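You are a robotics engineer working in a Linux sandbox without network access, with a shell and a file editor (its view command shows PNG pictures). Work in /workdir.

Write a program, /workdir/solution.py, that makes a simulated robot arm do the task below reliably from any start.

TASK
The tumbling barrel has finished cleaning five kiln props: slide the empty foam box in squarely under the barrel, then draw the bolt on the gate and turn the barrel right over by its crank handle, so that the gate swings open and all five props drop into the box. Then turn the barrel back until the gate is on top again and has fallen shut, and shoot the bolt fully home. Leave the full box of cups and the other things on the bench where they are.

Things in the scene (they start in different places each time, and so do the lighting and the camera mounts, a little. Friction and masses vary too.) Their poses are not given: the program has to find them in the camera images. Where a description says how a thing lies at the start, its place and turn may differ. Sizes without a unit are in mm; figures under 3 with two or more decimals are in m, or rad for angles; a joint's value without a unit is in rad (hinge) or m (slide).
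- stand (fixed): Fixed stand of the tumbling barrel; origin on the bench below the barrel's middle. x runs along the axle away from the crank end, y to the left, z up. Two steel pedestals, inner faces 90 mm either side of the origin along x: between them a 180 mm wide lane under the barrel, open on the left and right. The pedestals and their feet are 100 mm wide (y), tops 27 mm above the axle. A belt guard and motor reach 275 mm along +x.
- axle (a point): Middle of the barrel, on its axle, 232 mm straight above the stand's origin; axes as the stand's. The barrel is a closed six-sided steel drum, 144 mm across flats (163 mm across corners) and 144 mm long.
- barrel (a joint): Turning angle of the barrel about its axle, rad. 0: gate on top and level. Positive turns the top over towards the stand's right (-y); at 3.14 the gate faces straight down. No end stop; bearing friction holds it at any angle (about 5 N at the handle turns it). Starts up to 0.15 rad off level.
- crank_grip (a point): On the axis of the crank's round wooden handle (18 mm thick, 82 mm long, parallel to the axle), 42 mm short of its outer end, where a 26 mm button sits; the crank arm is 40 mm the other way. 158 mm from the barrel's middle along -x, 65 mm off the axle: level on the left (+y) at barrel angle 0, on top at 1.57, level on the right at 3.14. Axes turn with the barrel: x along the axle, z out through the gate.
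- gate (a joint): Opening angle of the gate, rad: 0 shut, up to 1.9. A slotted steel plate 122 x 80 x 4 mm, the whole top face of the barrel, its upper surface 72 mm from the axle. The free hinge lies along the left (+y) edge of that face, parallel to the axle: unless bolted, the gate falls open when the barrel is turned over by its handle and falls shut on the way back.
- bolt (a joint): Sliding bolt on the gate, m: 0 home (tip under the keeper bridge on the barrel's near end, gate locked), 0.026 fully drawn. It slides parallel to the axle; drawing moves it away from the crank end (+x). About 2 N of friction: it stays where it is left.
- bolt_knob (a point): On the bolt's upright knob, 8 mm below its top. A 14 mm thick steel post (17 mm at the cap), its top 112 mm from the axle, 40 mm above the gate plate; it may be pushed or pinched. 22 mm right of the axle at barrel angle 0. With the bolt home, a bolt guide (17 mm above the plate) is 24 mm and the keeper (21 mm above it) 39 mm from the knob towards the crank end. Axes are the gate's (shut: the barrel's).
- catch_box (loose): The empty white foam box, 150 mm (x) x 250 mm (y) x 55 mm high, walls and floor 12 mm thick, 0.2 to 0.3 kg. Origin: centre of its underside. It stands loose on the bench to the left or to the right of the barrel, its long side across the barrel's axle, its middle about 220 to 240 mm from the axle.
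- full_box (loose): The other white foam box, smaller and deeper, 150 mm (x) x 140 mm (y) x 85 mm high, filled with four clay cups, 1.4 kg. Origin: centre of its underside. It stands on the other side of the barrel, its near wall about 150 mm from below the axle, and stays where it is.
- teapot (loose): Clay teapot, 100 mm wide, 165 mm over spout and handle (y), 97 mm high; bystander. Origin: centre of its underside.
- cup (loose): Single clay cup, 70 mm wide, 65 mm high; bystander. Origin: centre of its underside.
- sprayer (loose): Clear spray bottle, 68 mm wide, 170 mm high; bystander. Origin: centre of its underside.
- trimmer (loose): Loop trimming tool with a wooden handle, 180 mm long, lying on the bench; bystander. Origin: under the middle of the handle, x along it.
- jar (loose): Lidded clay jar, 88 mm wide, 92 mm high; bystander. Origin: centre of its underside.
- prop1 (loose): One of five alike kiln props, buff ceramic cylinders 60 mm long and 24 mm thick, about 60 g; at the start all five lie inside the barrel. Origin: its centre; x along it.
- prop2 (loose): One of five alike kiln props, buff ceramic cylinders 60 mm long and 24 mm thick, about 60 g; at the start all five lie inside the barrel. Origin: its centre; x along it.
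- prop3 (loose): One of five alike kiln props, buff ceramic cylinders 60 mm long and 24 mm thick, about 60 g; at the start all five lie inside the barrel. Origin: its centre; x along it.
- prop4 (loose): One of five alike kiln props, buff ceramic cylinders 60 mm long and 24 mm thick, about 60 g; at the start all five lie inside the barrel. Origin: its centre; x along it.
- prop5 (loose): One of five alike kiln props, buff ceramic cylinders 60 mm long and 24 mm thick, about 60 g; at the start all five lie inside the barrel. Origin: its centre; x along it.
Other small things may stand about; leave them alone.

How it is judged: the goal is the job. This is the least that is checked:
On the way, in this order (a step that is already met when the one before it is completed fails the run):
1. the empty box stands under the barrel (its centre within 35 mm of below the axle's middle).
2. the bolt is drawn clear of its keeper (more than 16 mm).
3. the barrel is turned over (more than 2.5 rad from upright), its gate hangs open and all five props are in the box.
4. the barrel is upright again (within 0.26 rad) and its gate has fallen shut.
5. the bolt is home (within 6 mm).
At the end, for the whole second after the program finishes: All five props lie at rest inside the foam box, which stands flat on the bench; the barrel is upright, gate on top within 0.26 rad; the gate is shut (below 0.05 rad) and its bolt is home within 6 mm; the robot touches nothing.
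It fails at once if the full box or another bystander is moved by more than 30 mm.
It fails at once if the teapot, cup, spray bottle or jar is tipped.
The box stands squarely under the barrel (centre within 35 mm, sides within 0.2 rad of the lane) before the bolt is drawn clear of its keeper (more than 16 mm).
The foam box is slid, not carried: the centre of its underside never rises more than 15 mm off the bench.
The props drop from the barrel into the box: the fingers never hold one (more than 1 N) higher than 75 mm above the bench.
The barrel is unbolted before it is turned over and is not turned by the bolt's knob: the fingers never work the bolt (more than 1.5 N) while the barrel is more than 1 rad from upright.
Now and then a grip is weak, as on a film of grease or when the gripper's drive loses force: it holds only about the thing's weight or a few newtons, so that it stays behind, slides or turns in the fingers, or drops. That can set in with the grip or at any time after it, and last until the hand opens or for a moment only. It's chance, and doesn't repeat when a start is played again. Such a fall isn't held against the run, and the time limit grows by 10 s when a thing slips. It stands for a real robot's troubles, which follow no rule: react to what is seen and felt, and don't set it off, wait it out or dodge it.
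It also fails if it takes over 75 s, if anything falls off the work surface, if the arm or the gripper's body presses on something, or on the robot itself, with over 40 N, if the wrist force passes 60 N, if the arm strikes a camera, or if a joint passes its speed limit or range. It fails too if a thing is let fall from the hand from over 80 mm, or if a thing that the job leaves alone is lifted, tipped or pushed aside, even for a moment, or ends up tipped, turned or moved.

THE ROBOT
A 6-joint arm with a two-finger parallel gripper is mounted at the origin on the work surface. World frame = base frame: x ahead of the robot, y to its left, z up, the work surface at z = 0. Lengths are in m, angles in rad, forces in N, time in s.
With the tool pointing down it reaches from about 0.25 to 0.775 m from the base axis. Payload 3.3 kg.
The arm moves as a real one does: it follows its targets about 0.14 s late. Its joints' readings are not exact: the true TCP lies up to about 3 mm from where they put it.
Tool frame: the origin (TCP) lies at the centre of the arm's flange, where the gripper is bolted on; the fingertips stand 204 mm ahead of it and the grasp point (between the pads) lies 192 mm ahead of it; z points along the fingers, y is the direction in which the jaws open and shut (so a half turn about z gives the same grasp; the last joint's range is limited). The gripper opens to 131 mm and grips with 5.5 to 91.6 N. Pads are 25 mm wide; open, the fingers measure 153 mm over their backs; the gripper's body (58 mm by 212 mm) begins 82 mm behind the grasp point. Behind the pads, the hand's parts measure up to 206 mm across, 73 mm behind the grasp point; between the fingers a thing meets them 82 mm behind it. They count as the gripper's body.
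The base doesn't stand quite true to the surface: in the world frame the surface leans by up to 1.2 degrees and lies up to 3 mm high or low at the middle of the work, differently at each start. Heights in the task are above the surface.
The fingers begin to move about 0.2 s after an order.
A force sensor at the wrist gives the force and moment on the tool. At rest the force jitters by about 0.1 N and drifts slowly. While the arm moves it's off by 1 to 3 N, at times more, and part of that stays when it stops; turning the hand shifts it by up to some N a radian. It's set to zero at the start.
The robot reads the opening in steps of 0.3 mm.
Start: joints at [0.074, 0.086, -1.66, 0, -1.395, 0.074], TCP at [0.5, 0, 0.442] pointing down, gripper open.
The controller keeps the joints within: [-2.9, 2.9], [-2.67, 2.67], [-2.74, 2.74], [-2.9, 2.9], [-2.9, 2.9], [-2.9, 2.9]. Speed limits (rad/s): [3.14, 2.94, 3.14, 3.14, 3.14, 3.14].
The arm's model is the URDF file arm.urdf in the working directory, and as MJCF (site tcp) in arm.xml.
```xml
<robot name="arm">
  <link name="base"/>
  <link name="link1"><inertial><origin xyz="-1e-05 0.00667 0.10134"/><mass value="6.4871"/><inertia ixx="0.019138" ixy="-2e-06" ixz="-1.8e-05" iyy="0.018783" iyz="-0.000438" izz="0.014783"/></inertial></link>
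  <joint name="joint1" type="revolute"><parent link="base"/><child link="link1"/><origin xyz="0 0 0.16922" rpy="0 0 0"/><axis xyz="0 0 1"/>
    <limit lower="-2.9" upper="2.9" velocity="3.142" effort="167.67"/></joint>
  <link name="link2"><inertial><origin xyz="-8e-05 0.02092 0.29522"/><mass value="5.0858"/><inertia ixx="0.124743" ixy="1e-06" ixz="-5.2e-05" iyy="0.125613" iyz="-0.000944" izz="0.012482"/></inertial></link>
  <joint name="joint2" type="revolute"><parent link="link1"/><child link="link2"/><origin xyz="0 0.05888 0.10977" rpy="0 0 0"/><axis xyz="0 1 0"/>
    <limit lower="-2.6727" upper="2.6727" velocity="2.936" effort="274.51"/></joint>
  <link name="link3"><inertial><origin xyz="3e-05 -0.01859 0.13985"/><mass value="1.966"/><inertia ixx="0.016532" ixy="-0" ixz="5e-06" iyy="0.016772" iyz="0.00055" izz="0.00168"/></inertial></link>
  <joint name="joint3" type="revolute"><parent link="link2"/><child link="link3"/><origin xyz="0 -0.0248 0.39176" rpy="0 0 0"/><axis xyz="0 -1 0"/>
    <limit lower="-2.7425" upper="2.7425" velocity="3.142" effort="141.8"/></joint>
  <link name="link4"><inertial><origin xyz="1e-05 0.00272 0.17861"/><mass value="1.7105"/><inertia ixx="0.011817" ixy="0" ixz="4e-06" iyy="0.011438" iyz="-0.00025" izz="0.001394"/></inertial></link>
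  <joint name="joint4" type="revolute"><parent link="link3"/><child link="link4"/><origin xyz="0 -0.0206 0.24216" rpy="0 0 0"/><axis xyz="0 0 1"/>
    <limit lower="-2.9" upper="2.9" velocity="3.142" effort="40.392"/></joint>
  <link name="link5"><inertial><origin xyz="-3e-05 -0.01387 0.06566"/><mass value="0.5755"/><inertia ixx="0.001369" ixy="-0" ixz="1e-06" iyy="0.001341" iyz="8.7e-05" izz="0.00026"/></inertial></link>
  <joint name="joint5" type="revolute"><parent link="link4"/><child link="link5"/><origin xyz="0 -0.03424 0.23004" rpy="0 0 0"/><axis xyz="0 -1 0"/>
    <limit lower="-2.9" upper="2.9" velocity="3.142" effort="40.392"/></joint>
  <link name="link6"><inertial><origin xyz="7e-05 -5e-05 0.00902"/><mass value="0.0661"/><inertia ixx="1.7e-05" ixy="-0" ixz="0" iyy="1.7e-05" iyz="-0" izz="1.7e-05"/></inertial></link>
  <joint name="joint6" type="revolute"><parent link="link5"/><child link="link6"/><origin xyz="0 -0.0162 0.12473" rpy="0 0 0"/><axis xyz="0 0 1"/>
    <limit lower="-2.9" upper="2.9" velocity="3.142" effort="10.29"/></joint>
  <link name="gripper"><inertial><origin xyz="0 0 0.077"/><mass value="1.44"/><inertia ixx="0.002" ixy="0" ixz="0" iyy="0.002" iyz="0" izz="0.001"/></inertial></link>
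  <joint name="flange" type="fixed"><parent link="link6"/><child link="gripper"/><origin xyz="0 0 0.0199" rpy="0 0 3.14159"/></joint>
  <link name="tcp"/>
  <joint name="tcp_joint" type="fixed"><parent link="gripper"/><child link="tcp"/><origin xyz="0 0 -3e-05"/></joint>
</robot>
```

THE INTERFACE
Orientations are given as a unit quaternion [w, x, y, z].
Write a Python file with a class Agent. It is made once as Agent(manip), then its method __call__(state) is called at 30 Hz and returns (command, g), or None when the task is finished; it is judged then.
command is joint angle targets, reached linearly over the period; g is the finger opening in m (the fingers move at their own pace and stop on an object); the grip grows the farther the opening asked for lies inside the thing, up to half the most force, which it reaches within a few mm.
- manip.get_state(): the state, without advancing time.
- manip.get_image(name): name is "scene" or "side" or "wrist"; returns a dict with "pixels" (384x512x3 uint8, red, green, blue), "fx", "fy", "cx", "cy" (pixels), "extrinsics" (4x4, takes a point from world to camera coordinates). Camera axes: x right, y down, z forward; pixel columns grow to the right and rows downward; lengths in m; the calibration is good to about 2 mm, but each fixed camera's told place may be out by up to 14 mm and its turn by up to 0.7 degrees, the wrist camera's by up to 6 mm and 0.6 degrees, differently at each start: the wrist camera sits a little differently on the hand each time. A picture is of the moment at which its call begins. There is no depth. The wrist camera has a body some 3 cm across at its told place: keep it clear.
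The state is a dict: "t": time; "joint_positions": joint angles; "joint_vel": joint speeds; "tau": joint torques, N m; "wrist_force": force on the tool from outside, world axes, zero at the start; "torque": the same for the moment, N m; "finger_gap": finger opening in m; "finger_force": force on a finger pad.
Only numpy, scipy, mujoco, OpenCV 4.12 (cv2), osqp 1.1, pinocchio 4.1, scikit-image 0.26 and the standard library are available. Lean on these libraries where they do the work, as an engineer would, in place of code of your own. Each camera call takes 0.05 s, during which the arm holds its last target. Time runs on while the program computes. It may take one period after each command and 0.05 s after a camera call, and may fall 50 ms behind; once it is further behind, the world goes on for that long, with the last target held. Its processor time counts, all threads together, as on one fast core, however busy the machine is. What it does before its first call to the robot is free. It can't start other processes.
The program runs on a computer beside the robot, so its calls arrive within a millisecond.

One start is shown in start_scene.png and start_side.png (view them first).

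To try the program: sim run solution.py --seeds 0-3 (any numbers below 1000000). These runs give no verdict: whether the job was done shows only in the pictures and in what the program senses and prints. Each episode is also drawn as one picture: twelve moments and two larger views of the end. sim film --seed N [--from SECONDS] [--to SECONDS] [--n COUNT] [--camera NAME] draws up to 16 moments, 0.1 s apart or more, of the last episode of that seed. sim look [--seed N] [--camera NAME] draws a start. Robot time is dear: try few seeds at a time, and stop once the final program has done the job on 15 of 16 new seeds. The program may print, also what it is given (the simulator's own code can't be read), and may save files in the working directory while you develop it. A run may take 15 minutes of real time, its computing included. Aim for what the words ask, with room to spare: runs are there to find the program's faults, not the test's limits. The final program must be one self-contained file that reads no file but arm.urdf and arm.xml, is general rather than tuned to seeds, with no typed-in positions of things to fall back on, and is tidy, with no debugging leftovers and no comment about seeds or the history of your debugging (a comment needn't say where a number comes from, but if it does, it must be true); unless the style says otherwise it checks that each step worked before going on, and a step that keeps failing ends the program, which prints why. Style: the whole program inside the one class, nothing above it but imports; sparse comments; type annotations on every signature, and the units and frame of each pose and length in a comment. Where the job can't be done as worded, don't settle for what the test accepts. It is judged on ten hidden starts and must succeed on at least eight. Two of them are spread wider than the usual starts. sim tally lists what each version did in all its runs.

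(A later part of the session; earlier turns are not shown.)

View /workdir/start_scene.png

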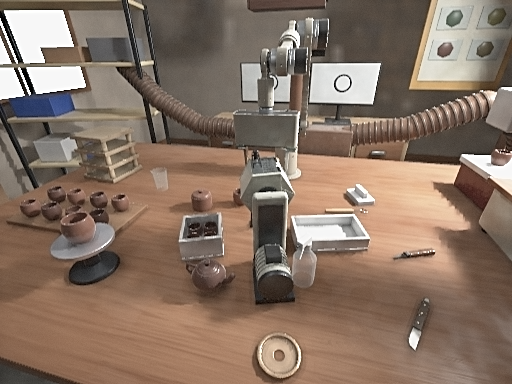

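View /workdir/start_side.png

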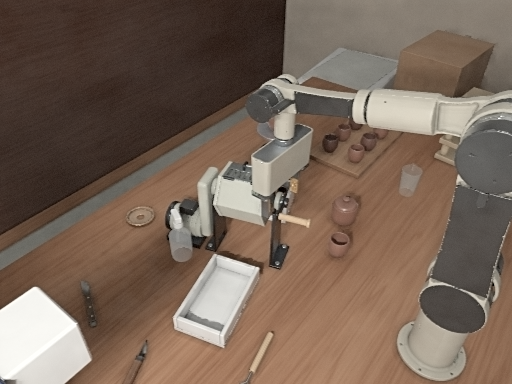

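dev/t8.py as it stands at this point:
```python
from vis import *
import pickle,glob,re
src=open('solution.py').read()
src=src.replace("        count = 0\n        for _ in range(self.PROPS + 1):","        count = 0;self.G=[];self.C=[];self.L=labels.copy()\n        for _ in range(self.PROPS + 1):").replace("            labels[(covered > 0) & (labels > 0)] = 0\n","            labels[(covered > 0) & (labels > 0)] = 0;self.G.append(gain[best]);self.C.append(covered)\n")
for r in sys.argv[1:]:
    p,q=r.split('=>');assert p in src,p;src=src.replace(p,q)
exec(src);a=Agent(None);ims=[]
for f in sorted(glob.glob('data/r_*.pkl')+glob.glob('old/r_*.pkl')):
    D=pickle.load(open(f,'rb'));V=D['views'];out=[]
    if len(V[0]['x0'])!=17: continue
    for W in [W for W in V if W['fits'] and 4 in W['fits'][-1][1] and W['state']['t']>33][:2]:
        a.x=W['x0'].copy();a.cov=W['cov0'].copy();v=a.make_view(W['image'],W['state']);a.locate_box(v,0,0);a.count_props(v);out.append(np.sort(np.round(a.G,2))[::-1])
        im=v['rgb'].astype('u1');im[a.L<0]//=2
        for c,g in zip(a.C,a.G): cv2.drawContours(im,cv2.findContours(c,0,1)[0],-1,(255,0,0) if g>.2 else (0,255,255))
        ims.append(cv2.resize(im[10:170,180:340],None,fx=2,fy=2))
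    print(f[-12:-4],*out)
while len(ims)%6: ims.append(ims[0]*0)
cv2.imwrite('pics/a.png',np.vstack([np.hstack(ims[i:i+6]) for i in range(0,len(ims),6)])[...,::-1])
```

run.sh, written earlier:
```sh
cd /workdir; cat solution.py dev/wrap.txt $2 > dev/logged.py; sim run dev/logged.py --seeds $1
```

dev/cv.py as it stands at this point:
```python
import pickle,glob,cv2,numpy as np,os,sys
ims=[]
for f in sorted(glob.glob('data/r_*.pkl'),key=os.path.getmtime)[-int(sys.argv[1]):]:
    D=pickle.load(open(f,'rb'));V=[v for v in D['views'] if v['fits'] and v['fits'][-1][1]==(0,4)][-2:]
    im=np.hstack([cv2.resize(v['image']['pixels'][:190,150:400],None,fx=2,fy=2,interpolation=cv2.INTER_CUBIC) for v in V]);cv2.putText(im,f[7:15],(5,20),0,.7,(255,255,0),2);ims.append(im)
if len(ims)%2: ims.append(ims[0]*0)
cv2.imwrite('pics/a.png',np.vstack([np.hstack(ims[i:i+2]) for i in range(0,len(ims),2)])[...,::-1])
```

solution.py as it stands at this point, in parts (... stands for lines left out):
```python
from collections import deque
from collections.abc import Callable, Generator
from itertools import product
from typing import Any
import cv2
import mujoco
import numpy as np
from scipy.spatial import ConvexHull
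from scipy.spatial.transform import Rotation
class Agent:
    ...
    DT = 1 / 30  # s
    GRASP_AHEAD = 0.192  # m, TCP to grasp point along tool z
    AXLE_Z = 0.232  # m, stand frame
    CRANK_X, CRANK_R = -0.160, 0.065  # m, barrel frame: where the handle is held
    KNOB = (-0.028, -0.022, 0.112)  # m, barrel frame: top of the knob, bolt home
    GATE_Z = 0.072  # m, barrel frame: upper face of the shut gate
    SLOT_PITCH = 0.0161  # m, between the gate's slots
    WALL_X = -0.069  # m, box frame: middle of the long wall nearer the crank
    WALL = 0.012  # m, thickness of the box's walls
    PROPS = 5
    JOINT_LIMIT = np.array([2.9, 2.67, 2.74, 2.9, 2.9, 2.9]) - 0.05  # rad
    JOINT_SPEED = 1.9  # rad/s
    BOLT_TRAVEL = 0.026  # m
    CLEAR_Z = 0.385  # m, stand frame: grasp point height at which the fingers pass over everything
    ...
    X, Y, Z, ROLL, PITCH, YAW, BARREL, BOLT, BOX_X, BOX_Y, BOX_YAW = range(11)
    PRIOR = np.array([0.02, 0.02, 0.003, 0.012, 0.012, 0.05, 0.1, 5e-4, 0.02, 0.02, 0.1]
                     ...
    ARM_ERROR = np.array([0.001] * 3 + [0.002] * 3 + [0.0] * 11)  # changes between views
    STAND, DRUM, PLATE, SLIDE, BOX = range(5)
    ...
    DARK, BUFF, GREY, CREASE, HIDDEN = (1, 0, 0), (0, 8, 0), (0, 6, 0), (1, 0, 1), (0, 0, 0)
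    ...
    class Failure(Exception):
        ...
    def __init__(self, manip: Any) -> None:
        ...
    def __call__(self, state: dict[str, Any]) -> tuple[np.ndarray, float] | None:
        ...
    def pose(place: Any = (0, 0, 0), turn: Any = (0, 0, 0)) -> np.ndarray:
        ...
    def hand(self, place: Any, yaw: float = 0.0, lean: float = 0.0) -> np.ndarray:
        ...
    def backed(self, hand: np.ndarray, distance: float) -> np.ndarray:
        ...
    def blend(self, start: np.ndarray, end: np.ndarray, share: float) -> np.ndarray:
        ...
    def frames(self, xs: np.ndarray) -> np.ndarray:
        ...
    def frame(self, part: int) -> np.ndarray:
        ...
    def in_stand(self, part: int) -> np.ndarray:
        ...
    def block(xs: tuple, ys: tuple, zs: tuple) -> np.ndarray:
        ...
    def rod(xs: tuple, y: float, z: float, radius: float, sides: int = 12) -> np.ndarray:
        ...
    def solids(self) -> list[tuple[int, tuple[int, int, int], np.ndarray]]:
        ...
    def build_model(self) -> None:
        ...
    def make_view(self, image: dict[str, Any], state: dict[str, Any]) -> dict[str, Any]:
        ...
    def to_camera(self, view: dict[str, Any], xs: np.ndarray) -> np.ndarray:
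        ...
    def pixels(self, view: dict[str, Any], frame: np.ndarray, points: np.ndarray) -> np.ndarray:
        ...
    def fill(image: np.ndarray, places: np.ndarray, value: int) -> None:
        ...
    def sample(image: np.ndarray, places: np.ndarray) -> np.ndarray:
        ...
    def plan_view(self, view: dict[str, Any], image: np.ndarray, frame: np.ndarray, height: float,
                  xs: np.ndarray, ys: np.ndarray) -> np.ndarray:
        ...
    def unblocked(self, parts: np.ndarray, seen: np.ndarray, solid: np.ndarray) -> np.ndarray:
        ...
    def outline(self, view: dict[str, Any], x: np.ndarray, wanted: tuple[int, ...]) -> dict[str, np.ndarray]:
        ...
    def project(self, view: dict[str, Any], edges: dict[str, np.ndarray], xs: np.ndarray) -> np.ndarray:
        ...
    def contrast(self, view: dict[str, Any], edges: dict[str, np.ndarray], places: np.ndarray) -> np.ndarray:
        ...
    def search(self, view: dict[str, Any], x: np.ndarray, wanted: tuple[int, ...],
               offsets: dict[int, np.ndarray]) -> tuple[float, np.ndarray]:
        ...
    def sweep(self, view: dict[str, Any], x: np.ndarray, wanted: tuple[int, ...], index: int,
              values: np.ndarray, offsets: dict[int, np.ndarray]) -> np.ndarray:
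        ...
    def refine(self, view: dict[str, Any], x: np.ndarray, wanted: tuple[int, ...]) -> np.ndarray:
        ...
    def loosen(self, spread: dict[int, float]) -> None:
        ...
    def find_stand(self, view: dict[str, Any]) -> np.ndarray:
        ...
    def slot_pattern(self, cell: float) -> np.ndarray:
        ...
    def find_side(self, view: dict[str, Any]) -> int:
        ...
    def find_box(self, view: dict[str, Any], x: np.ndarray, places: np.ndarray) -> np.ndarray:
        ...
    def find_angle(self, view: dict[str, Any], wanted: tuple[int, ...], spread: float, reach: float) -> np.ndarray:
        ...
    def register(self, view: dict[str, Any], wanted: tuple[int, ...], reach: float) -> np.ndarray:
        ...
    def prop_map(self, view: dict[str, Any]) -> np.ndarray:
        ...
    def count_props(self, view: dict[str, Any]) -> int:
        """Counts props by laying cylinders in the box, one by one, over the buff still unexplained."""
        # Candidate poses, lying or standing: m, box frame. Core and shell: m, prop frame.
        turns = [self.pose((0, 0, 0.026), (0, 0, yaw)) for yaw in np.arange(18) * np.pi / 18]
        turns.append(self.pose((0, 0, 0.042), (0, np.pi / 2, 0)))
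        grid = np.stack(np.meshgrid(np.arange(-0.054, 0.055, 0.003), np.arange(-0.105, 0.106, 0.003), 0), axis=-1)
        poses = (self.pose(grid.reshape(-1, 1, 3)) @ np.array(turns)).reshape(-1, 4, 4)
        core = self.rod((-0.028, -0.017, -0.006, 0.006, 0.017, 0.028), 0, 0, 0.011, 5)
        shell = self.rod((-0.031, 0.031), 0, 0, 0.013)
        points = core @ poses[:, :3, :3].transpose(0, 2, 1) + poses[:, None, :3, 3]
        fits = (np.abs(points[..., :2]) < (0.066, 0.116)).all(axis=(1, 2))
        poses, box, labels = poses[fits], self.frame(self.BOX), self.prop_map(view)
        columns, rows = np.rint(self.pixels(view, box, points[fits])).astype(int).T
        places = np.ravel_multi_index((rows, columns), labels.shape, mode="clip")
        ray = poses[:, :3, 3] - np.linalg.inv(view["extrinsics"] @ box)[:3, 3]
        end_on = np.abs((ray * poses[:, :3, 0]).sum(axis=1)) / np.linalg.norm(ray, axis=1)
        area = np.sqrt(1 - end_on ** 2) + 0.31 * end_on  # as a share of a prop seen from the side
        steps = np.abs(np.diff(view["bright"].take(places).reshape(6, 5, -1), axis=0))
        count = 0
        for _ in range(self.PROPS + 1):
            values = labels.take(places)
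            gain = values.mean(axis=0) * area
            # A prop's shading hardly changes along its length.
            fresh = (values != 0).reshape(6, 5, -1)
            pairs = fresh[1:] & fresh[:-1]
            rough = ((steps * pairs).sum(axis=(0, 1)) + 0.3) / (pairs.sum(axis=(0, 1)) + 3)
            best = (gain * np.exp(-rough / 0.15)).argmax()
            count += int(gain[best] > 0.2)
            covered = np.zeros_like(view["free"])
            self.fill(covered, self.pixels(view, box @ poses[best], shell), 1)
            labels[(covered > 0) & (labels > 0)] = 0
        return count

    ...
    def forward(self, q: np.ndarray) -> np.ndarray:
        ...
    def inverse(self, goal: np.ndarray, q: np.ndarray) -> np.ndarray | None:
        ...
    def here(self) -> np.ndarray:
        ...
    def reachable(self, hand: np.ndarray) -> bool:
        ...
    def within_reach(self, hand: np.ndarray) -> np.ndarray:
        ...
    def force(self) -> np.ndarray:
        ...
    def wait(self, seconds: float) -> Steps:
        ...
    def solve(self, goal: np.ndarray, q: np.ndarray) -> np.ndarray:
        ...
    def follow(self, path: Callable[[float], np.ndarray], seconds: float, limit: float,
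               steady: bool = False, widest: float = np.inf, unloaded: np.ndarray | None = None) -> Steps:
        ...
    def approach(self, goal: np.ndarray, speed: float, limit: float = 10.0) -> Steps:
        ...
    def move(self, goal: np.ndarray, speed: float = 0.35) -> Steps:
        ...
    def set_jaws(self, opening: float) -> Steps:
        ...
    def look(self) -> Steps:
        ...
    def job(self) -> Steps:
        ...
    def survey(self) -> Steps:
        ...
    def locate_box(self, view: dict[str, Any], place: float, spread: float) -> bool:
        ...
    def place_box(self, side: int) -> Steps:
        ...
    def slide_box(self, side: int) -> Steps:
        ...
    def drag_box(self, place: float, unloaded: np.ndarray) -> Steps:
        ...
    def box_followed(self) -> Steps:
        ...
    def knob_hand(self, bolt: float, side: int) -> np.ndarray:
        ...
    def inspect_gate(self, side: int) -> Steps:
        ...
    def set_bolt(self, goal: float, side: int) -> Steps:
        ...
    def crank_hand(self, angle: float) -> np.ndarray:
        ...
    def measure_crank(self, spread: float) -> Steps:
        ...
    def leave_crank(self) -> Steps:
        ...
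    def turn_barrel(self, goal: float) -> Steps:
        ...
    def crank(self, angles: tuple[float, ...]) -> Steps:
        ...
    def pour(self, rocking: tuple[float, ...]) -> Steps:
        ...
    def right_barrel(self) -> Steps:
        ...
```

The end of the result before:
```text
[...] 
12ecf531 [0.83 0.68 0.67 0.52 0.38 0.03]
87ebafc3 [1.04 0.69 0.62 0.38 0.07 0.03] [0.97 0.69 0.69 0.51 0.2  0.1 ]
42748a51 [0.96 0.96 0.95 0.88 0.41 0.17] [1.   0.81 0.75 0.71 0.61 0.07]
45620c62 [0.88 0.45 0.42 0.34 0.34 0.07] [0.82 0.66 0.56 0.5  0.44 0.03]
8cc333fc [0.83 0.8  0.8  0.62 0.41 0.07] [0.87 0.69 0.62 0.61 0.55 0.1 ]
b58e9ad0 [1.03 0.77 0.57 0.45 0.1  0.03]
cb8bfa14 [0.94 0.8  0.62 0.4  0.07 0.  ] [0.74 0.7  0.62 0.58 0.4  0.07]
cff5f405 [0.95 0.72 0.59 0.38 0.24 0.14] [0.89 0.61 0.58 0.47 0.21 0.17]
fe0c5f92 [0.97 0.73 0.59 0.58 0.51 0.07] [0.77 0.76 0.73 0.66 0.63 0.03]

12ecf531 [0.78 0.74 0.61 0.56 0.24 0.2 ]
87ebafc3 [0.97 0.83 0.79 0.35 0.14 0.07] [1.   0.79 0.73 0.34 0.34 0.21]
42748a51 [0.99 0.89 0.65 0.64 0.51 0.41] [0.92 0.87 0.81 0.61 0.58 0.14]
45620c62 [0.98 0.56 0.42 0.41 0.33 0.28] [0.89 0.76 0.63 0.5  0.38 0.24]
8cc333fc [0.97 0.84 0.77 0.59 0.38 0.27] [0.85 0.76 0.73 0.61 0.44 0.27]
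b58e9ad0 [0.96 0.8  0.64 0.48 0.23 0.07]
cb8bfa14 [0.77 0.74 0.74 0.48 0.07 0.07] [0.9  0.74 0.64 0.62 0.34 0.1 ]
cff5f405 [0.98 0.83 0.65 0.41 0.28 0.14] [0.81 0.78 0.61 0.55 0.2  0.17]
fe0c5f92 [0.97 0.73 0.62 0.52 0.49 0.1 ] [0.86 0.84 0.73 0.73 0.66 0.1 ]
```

```bash
cd /workdir; sed -i 's/gain\[best\] > 0.2)/gain[best] > 0.22)/' solution.py; sed -n '1,135p;470,640p' solution.py; awk 'length>120' solution.py
```

```bash
cd /workdir; mv data/r_* old/; sed -i 's/==(0,4)\]\[-2:\]/==(4,) and v["state"]["t"]>33][-1:]*2/' dev/cv.py; bash dev/run.sh 20-25; python dev/cv.py 6
```

View /workdir/pics/a.png

```text
from collections import deque
from collections.abc import Callable, Generator
from itertools import product
from typing import Any

import cv2
import mujoco
import numpy as np
from scipy.spatial import ConvexHull
from scipy.spatial.transform import Rotation


class Agent:
    """Empties the tumbling barrel into the foam box.

    Lengths are in m, angles in rad, forces in N, times in s. Poses are 4x4 matrices.
    A "hand pose" is the tool frame moved to the grasp point, given in the stand frame;
    so is every place passed to hand() unless its comment names another frame.
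    The scene is tracked by fitting the outlines of a solid model to wrist pictures.
    """

    DT = 1 / 30  # s
    GRASP_AHEAD = 0.192  # m, TCP to grasp point along tool z
    AXLE_Z = 0.232  # m, stand frame
    CRANK_X, CRANK_R = -0.160, 0.065  # m, barrel frame: where the handle is held
    KNOB = (-0.028, -0.022, 0.112)  # m, barrel frame: top of the knob, bolt home
    GATE_Z = 0.072  # m, barrel frame: upper face of the shut gate
    SLOT_PITCH = 0.0161  # m, between the gate's slots
    WALL_X = -0.069  # m, box frame: middle of the long wall nearer the crank
    WALL = 0.012  # m, thickness of the box's walls
    PROPS = 5
    JOINT_LIMIT = np.array([2.9, 2.67, 2.74, 2.9, 2.9, 2.9]) - 0.05  # rad
    JOINT_SPEED = 1.9  # rad/s
    BOLT_TRAVEL = 0.026  # m
    CLEAR_Z = 0.385  # m, stand frame: grasp point height at which the fingers pass over everything

    # Scene estimate: stand place (world) and roll, pitch, yaw; barrel angle and bolt travel;
    # box x, y, yaw (stand frame); wrist camera's mount error (camera frame, shift and turn).
    X, Y, Z, ROLL, PITCH, YAW, BARREL, BOLT, BOX_X, BOX_Y, BOX_YAW = range(11)
    PRIOR = np.array([0.02, 0.02, 0.003, 0.012, 0.012, 0.05, 0.1, 5e-4, 0.02, 0.02, 0.1]
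                     + [0.004] * 3 + [0.006, 0.006, 0.01])
    ARM_ERROR = np.array([0.001] * 3 + [0.002] * 3 + [0.0] * 11)  # changes between views
    STAND, DRUM, PLATE, SLIDE, BOX = range(5)
    # How log brightness and redness change on leaving a solid across its outline,
    # and whether the opposite change counts too.
    DARK, BUFF, GREY, CREASE, HIDDEN = (1, 0, 0), (0, 8, 0), (0, 6, 0), (1, 0, 1), (0, 0, 0)

    Steps = Generator[None, None, Any]

    class Failure(Exception):
        """A step cannot be completed."""

    def __init__(self, manip: Any) -> None:
        cv2.setNumThreads(1)
        self.manip = manip
        self.arm = mujoco.MjModel.from_xml_path("arm.xml")
        self.arm_data = mujoco.MjData(self.arm)
        self.build_model()
        self.x = np.zeros(len(self.PRIOR))
        self.cov = np.diag(self.PRIOR ** 2)
        self.state: dict[str, Any] = {}
        self.q = np.zeros(6)
        self.opening = 0.131  # m
        self.on_crank = False
        self.pitch = 0.0  # rad about the jaws' axis: brings the wrist nearer when the crank is far off
        self.pad_forces: deque[float] = deque(maxlen=24)  # N, over the last 0.8 s
        self.steps = self.job()

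    def __call__(self, state: dict[str, Any]) -> tuple[np.ndarray, float] | None:
        if not self.state:
            self.q = np.array(state["joint_positions"])
        self.state = state
        self.pad_forces.append(state["finger_force"])
        try:
            next(self.steps)
        except StopIteration:
            return None
        except self.Failure as failure:
            print(f"Stopped at {state['t']:.1f} s: {failure}")
            return None
        return self.q.copy(), self.opening

    # ---------------------------------------------------------------- geometry

    @staticmethod
    def pose(place: Any = (0, 0, 0), turn: Any = (0, 0, 0)) -> np.ndarray:
        """Pose, or stack of poses, from a place (m) and a rotation vector (rad)."""
        place, turn = np.asarray(place, float), np.array(turn, float)
        out = np.zeros(np.broadcast_shapes(place.shape, turn.shape)[:-1] + (4, 4))
        out[..., :3, :3] = Rotation.from_rotvec(turn).as_matrix()
        out[..., :3, 3] = place
        out[..., 3, 3] = 1
        return out

    def hand(self, place: Any, yaw: float = 0.0, lean: float = 0.0) -> np.ndarray:
        """Hand at place (m), pointing down, turned by yaw, its wrist then leant towards +y."""
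        return self.pose(place, (-lean, 0, 0)) @ self.pose(turn=(0, 0, yaw)) @ np.diag([1, -1, -1, 1])

    def backed(self, hand: np.ndarray, distance: float) -> np.ndarray:
        """The hand pose drawn back along the fingers by distance (m)."""
        return hand @ self.pose((0, 0, -distance))

    def blend(self, start: np.ndarray, end: np.ndarray, share: float) -> np.ndarray:
        turn = Rotation.from_matrix(start[:3, :3].T @ end[:3, :3]).as_rotvec()
        out = start @ self.pose(turn=share * turn)
        out[:3, 3] += share * (end[:3, 3] - start[:3, 3])
        return out

    def frames(self, xs: np.ndarray) -> np.ndarray:
        """World poses of the five parts for each of n scene estimates: (n, 5, 4, 4)."""
        ex, ey, ez = np.eye(3)
        stand = (self.pose(xs[:, :3], xs[:, [self.ROLL]] * ex + xs[:, [self.PITCH]] * ey)
                 @ self.pose(turn=xs[:, [self.YAW]] * ez))
        drum = stand @ self.pose(self.AXLE_Z * ez, xs[:, [self.BARREL]] * ex)
        slide = drum @ self.pose(xs[:, [self.BOLT]] * ex)
        box = stand @ self.pose(xs[:, [self.BOX_X]] * ex + xs[:, [self.BOX_Y]] * ey,
                                xs[:, [self.BOX_YAW]] * ez)
        return np.stack([stand, drum, drum, slide, box], axis=1)

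    def frame(self, part: int) -> np.ndarray:
        """World pose of one part as now estimated."""
        return self.frames(self.x[None])[0, part]

    def in_stand(self, part: int) -> np.ndarray:
        return np.linalg.inv(self.frame(self.STAND)) @ self.frame(part)

    # ------------------------------------------------------------- scene model

    @staticmethod
    def block(xs: tuple, ys: tuple, zs: tuple) -> np.ndarray:
        """Corners of a cuboid, in the unit of its limits."""
        return np.array([(x, y, z) for x in xs for y in ys for z in zs], float)

    @staticmethod
    def rod(xs: tuple, y: float, z: float, radius: float, sides: int = 12) -> np.ndarray:
    def forward(self, q: np.ndarray) -> np.ndarray:
        """World pose of the grasp point at joint angles q."""
        self.arm_data.qpos[:] = q
        mujoco.mj_kinematics(self.arm, self.arm_data)
        out = np.eye(4)
        out[:3, :3] = self.arm_data.site_xmat[0].reshape(3, 3)
        out[:3, 3] = self.arm_data.site_xpos[0] + self.GRASP_AHEAD * out[:3, 2]
        return out

    def inverse(self, goal: np.ndarray, q: np.ndarray) -> np.ndarray | None:
        """Joint angles near q for a world pose of the grasp point, or None if out of reach."""
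        jacobian = np.zeros((6, 6))
        for _ in range(40):
            now = self.forward(q)
            turn = Rotation.from_matrix(goal[:3, :3] @ now[:3, :3].T).as_rotvec()
            error = np.r_[goal[:3, 3] - now[:3, 3], turn]
            if np.linalg.norm(error) < 2e-5:
                return q if (np.abs(q) < self.JOINT_LIMIT).all() and q[2] < -0.3 else None
            mujoco.mj_comPos(self.arm, self.arm_data)
            mujoco.mj_jac(self.arm, self.arm_data, jacobian[:3], jacobian[3:], now[:3, 3], self.arm.site_bodyid[0])
            step = np.linalg.solve(jacobian.T @ jacobian + 1e-5 * np.eye(6), jacobian.T @ error)
            q = q + step / max(1.0, np.abs(step).max() / 0.3)
        return None

    def here(self) -> np.ndarray:
        """The hand pose last commanded."""
        return np.linalg.inv(self.frame(self.STAND)) @ self.forward(self.q)

    def reachable(self, hand: np.ndarray) -> bool:
        return self.inverse(self.frame(self.STAND) @ hand, self.q) is not None

    def within_reach(self, hand: np.ndarray) -> np.ndarray:
        """The hand pose, drawn towards the crank end as far as the arm's reach demands."""
        options = (self.pose((-back, 0, 0)) @ hand for back in np.arange(0, 0.2, 0.02))  # m, stand x
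        return next(filter(self.reachable, options), hand)

    def force(self) -> np.ndarray:
        """Wrist force (N) in stand axes."""
        return self.frame(self.STAND)[:3, :3].T @ self.state["wrist_force"]

    def wait(self, seconds: float) -> Steps:
        for _ in range(round(seconds / self.DT)):
            yield

    def solve(self, goal: np.ndarray, q: np.ndarray) -> np.ndarray:
        found = self.inverse(goal, q)
        if found is None:
            raise self.Failure("a pose is out of the arm's reach")
        return found

    def follow(self, path: Callable[[float], np.ndarray], seconds: float, limit: float,
               steady: bool = False, widest: float = np.inf, unloaded: np.ndarray | None = None) -> Steps:
        """Moves along hand poses path(0..1).

        Stops and returns False if the force changes by limit (N) or the jaws give way to widest (m).
        Given the unloaded force reading (N), it keeps the held box resting lightly on the bench.
        """
        stand, joints = self.frame(self.STAND), [self.q]
        for share in np.linspace(0, 1, 9)[1:]:
            joints.append(self.solve(stand @ path(share), joints[-1]))
        seconds = max(seconds, 1.875 * 8 * np.abs(np.diff(joints, axis=0)).max() / self.JOINT_SPEED)
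        ticks = int(np.ceil(seconds / self.DT))
        rest, rise = self.force() if unloaded is None else unloaded, 0.0
        for tick in range(1, ticks + 4):
            time = min(tick / ticks, 1.0)
            share = time if steady else time ** 3 * (10 - 15 * time + 6 * time ** 2)
            load = self.force() - rest
            if np.linalg.norm(load) > limit or self.state["finger_gap"] > widest:
                self.q = np.array(self.state["joint_positions"])
                return False
            if unloaded is not None:
                rise = np.clip(rise + 0.0004 * self.DT * (load[2] - 1.5), -0.004, 0.005)  # m, stand z
            self.q = self.solve(stand @ self.pose((0, 0, rise)) @ path(share), self.q)
            yield
        return True

    def approach(self, goal: np.ndarray, speed: float, limit: float = 10.0) -> Steps:
        """Straight move at a mean speed (m/s); returns False on meeting something."""
        start = self.here()
        seconds = 0.25 + np.linalg.norm(goal[:3, 3] - start[:3, 3]) / speed
        return (yield from self.follow(lambda share: self.blend(start, goal, share), seconds, limit))

    def move(self, goal: np.ndarray, speed: float = 0.35) -> Steps:
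        """Straight move through free space."""
        if not (yield from self.approach(goal, speed, 22.0)):
            raise self.Failure("the hand ran into something")

    def set_jaws(self, opening: float) -> Steps:
        """Orders an opening (m) and waits until the fingers stand still."""
        self.opening = opening
        yield from self.wait(0.3)
        for _ in range(45):
            before = self.state["finger_gap"]
            yield from self.wait(0.07)
            if abs(self.state["finger_gap"] - before) < 0.0005:
                return

    def look(self) -> Steps:
        yield from self.wait(0.1)
        return self.make_view(self.manip.get_image("wrist"), self.state)

    # -------------------------------------------------------------------- task

    def job(self) -> Steps:
        side = yield from self.survey()
        yield from self.place_box(side)
        if not (yield from self.inspect_gate(side)):
            raise self.Failure("the gate cannot be made out")
        yield from self.set_bolt(self.BOLT_TRAVEL, side)
        count = yield from self.pour((np.pi + 0.2, np.pi - 0.3, np.pi + 0.15))
        if count < self.PROPS and self.state["t"] < 47:  # s; a second pour and the bolt need about 25 s
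            count = yield from self.pour((np.pi + 0.35, np.pi - 0.5, np.pi + 0.35))
        yield from self.right_barrel()
        yield from self.set_bolt(0.0, -1)
        if count < self.PROPS:
            raise self.Failure(f"the gate is bolted again, but only {count} props can be made out in the box")
        print(f"Done at {self.state['t']:.1f} s.")

    def survey(self) -> Steps:
        """Finds the stand and the empty box; returns the box's side (+1 left, -1 right)."""
        machine = (self.STAND, self.DRUM, self.PLATE, self.SLIDE)
        # Until the stand is found its frame is the world's, so these viewpoints are in m, world frame.
        start = self.forward(self.q)[:2, 3]
        yield from self.move(self.hand((*start, self.CLEAR_Z)))
        for across, pitch in ((0.0, 0.06), (0.0, 0.25), (0.15, 0.0), (-0.15, 0.0)):
            yield from self.move(self.pose((start[0] + 0.05, across, 0.5), (0, -pitch, 0)) @ self.hand((0, 0, 0)))
            view = yield from self.look()
            guess = self.find_stand(view)
            self.x[[self.X, self.Y, self.YAW]] = guess[[self.X, self.Y, self.YAW]]
            match = self.refine(view, guess, machine)
            if match[self.PLATE] > 0.6 and match[self.DRUM] > 0.45:
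                break
            self.x, self.cov = np.zeros(len(self.PRIOR)), np.diag(self.PRIOR ** 2)
        else:
            raise self.Failure("the barrel cannot be found")
        side = self.find_side(view)
        # A second picture with the hand turned reveals the camera's mount error.
        yield from self.move(self.within_reach(self.hand((-0.1, side * 0.025, 0.46), side * np.pi / 2)))
        view = yield from self.look()
        self.refine(view, self.register(view, machine, 0.018), machine)
        if not self.locate_box(view, side * 0.232, 0.032):
            raise self.Failure("the empty box cannot be found")
        return side

    def locate_box(self, view: dict[str, Any], place: float, spread: float) -> bool:
        """Measures the box afresh, searching spread (m) either side of a place (m, stand y)."""
        self.loosen({self.BOX_X: 0.02, self.BOX_Y: 0.02, self.BOX_YAW: 0.1})
        before = self.x, self.cov
        self.x = self.find_box(view, self.x, place + np.arange(-spread, spread + 0.001, 0.032))
        if self.refine(view, self.x, (self.BOX,))[self.BOX] > 0.42:
            return True
        self.x, self.cov = before
        return False

    def place_box(self, side: int) -> Steps:
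        """Slides the box in by its long wall until it is seen to stand under the barrel."""
        yaw = side * np.pi / 2
        tolerance = (0.008, 0.015, 0.08)  # m, m, rad, stand frame
        for _ in range(5):
            yield from self.slide_box(side)
            outer = side * (max(side * self.x[self.BOX_Y], 0) + 0.11)
            for hand in (self.hand((-0.05, outer, 0.13), yaw, side * 0.55),
                         self.hand((-0.08, side * 0.19, 0.24), yaw, side * 0.3)):
                yield from self.move(self.within_reach(hand))
                if self.locate_box((yield from self.look()), side * 0.128, 0.128):
                    break
            else:
                raise self.Failure("the box cannot be found again")
            if (np.abs(self.x[[self.BOX_X, self.BOX_Y, self.BOX_YAW]]) < tolerance).all():
                yield from self.move(self.within_reach(self.hand((-0.1, side * 0.16, self.CLEAR_Z), yaw)))
                return
        views = self.hand((-0.1, -0.18, 0.21), 0.0, -0.62), self.within_reach(self.hand((-0.1, -0.16, 0.26), 0.0, -0.22))
```

```text
seed 20: ran (47.42 s, 1.77 s of it while the program computed)
  peaks (forces smoothed over 0.04 s; joint_speed as a share of its limit): {'wrist_N': 12.15, 'joint_speed': 0.59}
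  printed:
    count 6
    Done at 46.0 s.
    tag 68e05d35 [ 0.6656 -0.0689  0.0024 -0.009  -0.0172 -0.262   0.0328  0.0003  0.0001 -0.0013 -0.0001]
seed 21: ran (68.58 s, 2.42 s of it while the program computed)
  peaks (forces smoothed over 0.04 s; joint_speed as a share of its limit): {'wrist_N': 10.74, 'joint_speed': 0.59}
  printed:
    count 4
    count 3
    count 4
    count 3
    Stopped at 67.2 s: the gate is bolted again, but only 4 props can be made out in the box
    tag 3e684895 [ 0.6422  0.0695 -0.0001 -0.0074  0.0121  0.082   0.0253  0.0004  0.0032 -0.0055  0.0064]
seed 22: ran (47.71 s, 1.79 s of it while the program computed)
  peaks (forces smoothed over 0.04 s; joint_speed as a share of its limit): {'wrist_N': 11.68, 'joint_speed': 0.59}
  printed:
    count 5
    Done at 46.4 s.
    tag 0e58a18a [ 0.665  -0.074  -0.0025 -0.0041  0.005  -0.0352  0.0157  0.001   0.0031 -0.001   0.0106]
seed 23: ran (68.33 s, 2.44 s of it while the program computed)
  peaks (forces smoothed over 0.04 s; joint_speed as a share of its limit): {'wrist_N': 11.48, 'joint_speed': 0.58}
  printed:
    count 3
    count 4
    count 3
    count 4
    Stopped at 66.9 s: the gate is bolted again, but only 4 props can be made out in the box
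    tag d61af725 [ 0.6637 -0.0403  0.0034 -0.0065 -0.011  -0.1797  0.0311  0.0003  0.0002 -0.0013  0.0085]
seed 24: ran (47.21 s, 1.36 s of it while the program computed)
  peaks (forces smoothed over 0.04 s; joint_speed as a share of its limit): {'wrist_N': 9.26, 'joint_speed': 0.58}
  printed:
    count 5
    Done at 45.9 s.
    tag 1ce3c29f [ 0.6313 -0.0386  0.001   0.013  -0.0173 -0.2296  0.0235  0.0004  0.0006 -0.002   0.0205]
seed 25: ran (47.87 s, 1.62 s of it while the program computed)
  peaks (forces smoothed over 0.04 s; joint_speed as a share of its limit): {'wrist_N': 11.42, 'joint_speed': 0.58}
  printed:
    count 5
    Done at 46.5 s.
    tag 2f822a14 [ 0.6163 -0.0593  0.0015 -0.0008  0.0082 -0.4128  0.0332 -0.      0.0007 -0.0023  0.0047]
seed 20 drawn, picture: /workdir/pics/film_24_20.png
seed 21 drawn, picture: /workdir/pics/film_24_21.png
seed 22 drawn, picture: /workdir/pics/film_24_22.png
seed 23 drawn, picture: /workdir/pics/film_24_23.png
seed 24 drawn, picture: /workdir/pics/film_24_24.png
seed 25 drawn, picture: /workdir/pics/film_24_25.png
6 run
```

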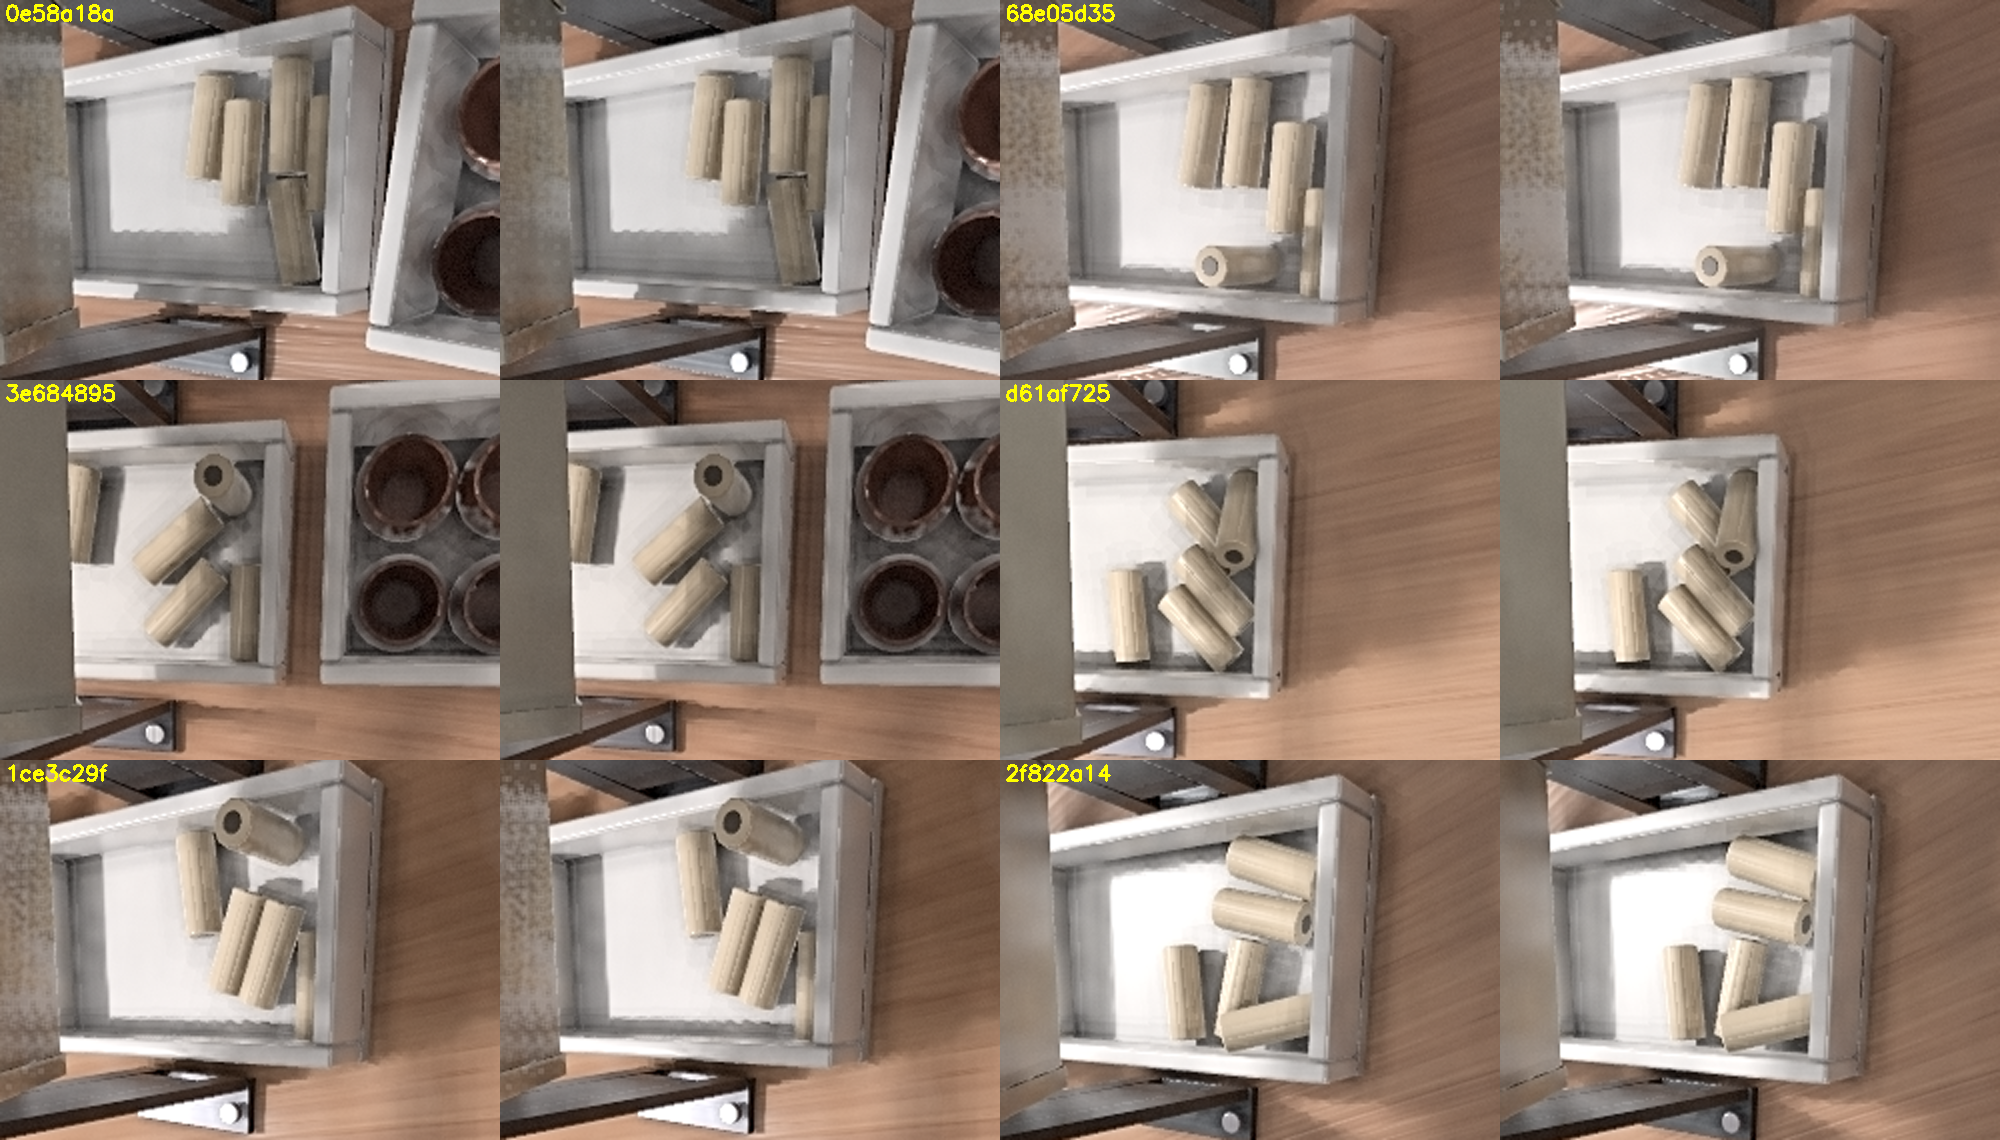

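```bash
cd /workdir; python dev/t8.py
```

View /workdir/pics/a.png

```text
0e58a18a [0.88 0.79 0.6  0.48 0.43 0.  ]
1ce3c29f [1.03 0.84 0.45 0.4  0.3  0.  ]
2f822a14 [0.78 0.75 0.72 0.68 0.61 0.1 ]
3e684895 [ 0.84  0.74  0.7   0.28  0.   -0.13] [0.76 0.76 0.6  0.2  0.14 0.07]
68e05d35 [0.95 0.89 0.37 0.33 0.32 0.27]
d61af725 [0.96 0.83 0.8  0.21 0.1  0.07] [0.95 0.75 0.66 0.31 0.15 0.14]
12ecf531 [0.83 0.61 0.54 0.52 0.38 0.07]
42748a51 [0.96 0.96 0.95 0.71 0.41 0.17] [0.88 0.87 0.81 0.61 0.54 0.07]
45620c62 [0.88 0.42 0.42 0.34 0.34 0.07] [0.82 0.66 0.56 0.5  0.44 0.03]
87ebafc3 [1.04 0.62 0.62 0.28 0.07 0.03] [0.97 0.69 0.52 0.38 0.34 0.1 ]
8cc333fc [0.83 0.8  0.8  0.62 0.41 0.07] [0.87 0.69 0.62 0.61 0.55 0.1 ]
b58e9ad0 [1.03 0.77 0.57 0.45 0.1  0.03]
cb8bfa14 [0.8  0.74 0.74 0.4  0.07 0.  ] [0.74 0.7  0.62 0.47 0.4  0.17]
cff5f405 [0.95 0.72 0.59 0.38 0.24 0.14] [0.89 0.61 0.58 0.47 0.21 0.17]
fe0c5f92 [0.97 0.73 0.59 0.58 0.51 0.07] [0.77 0.76 0.73 0.66 0.37 0.21]
```

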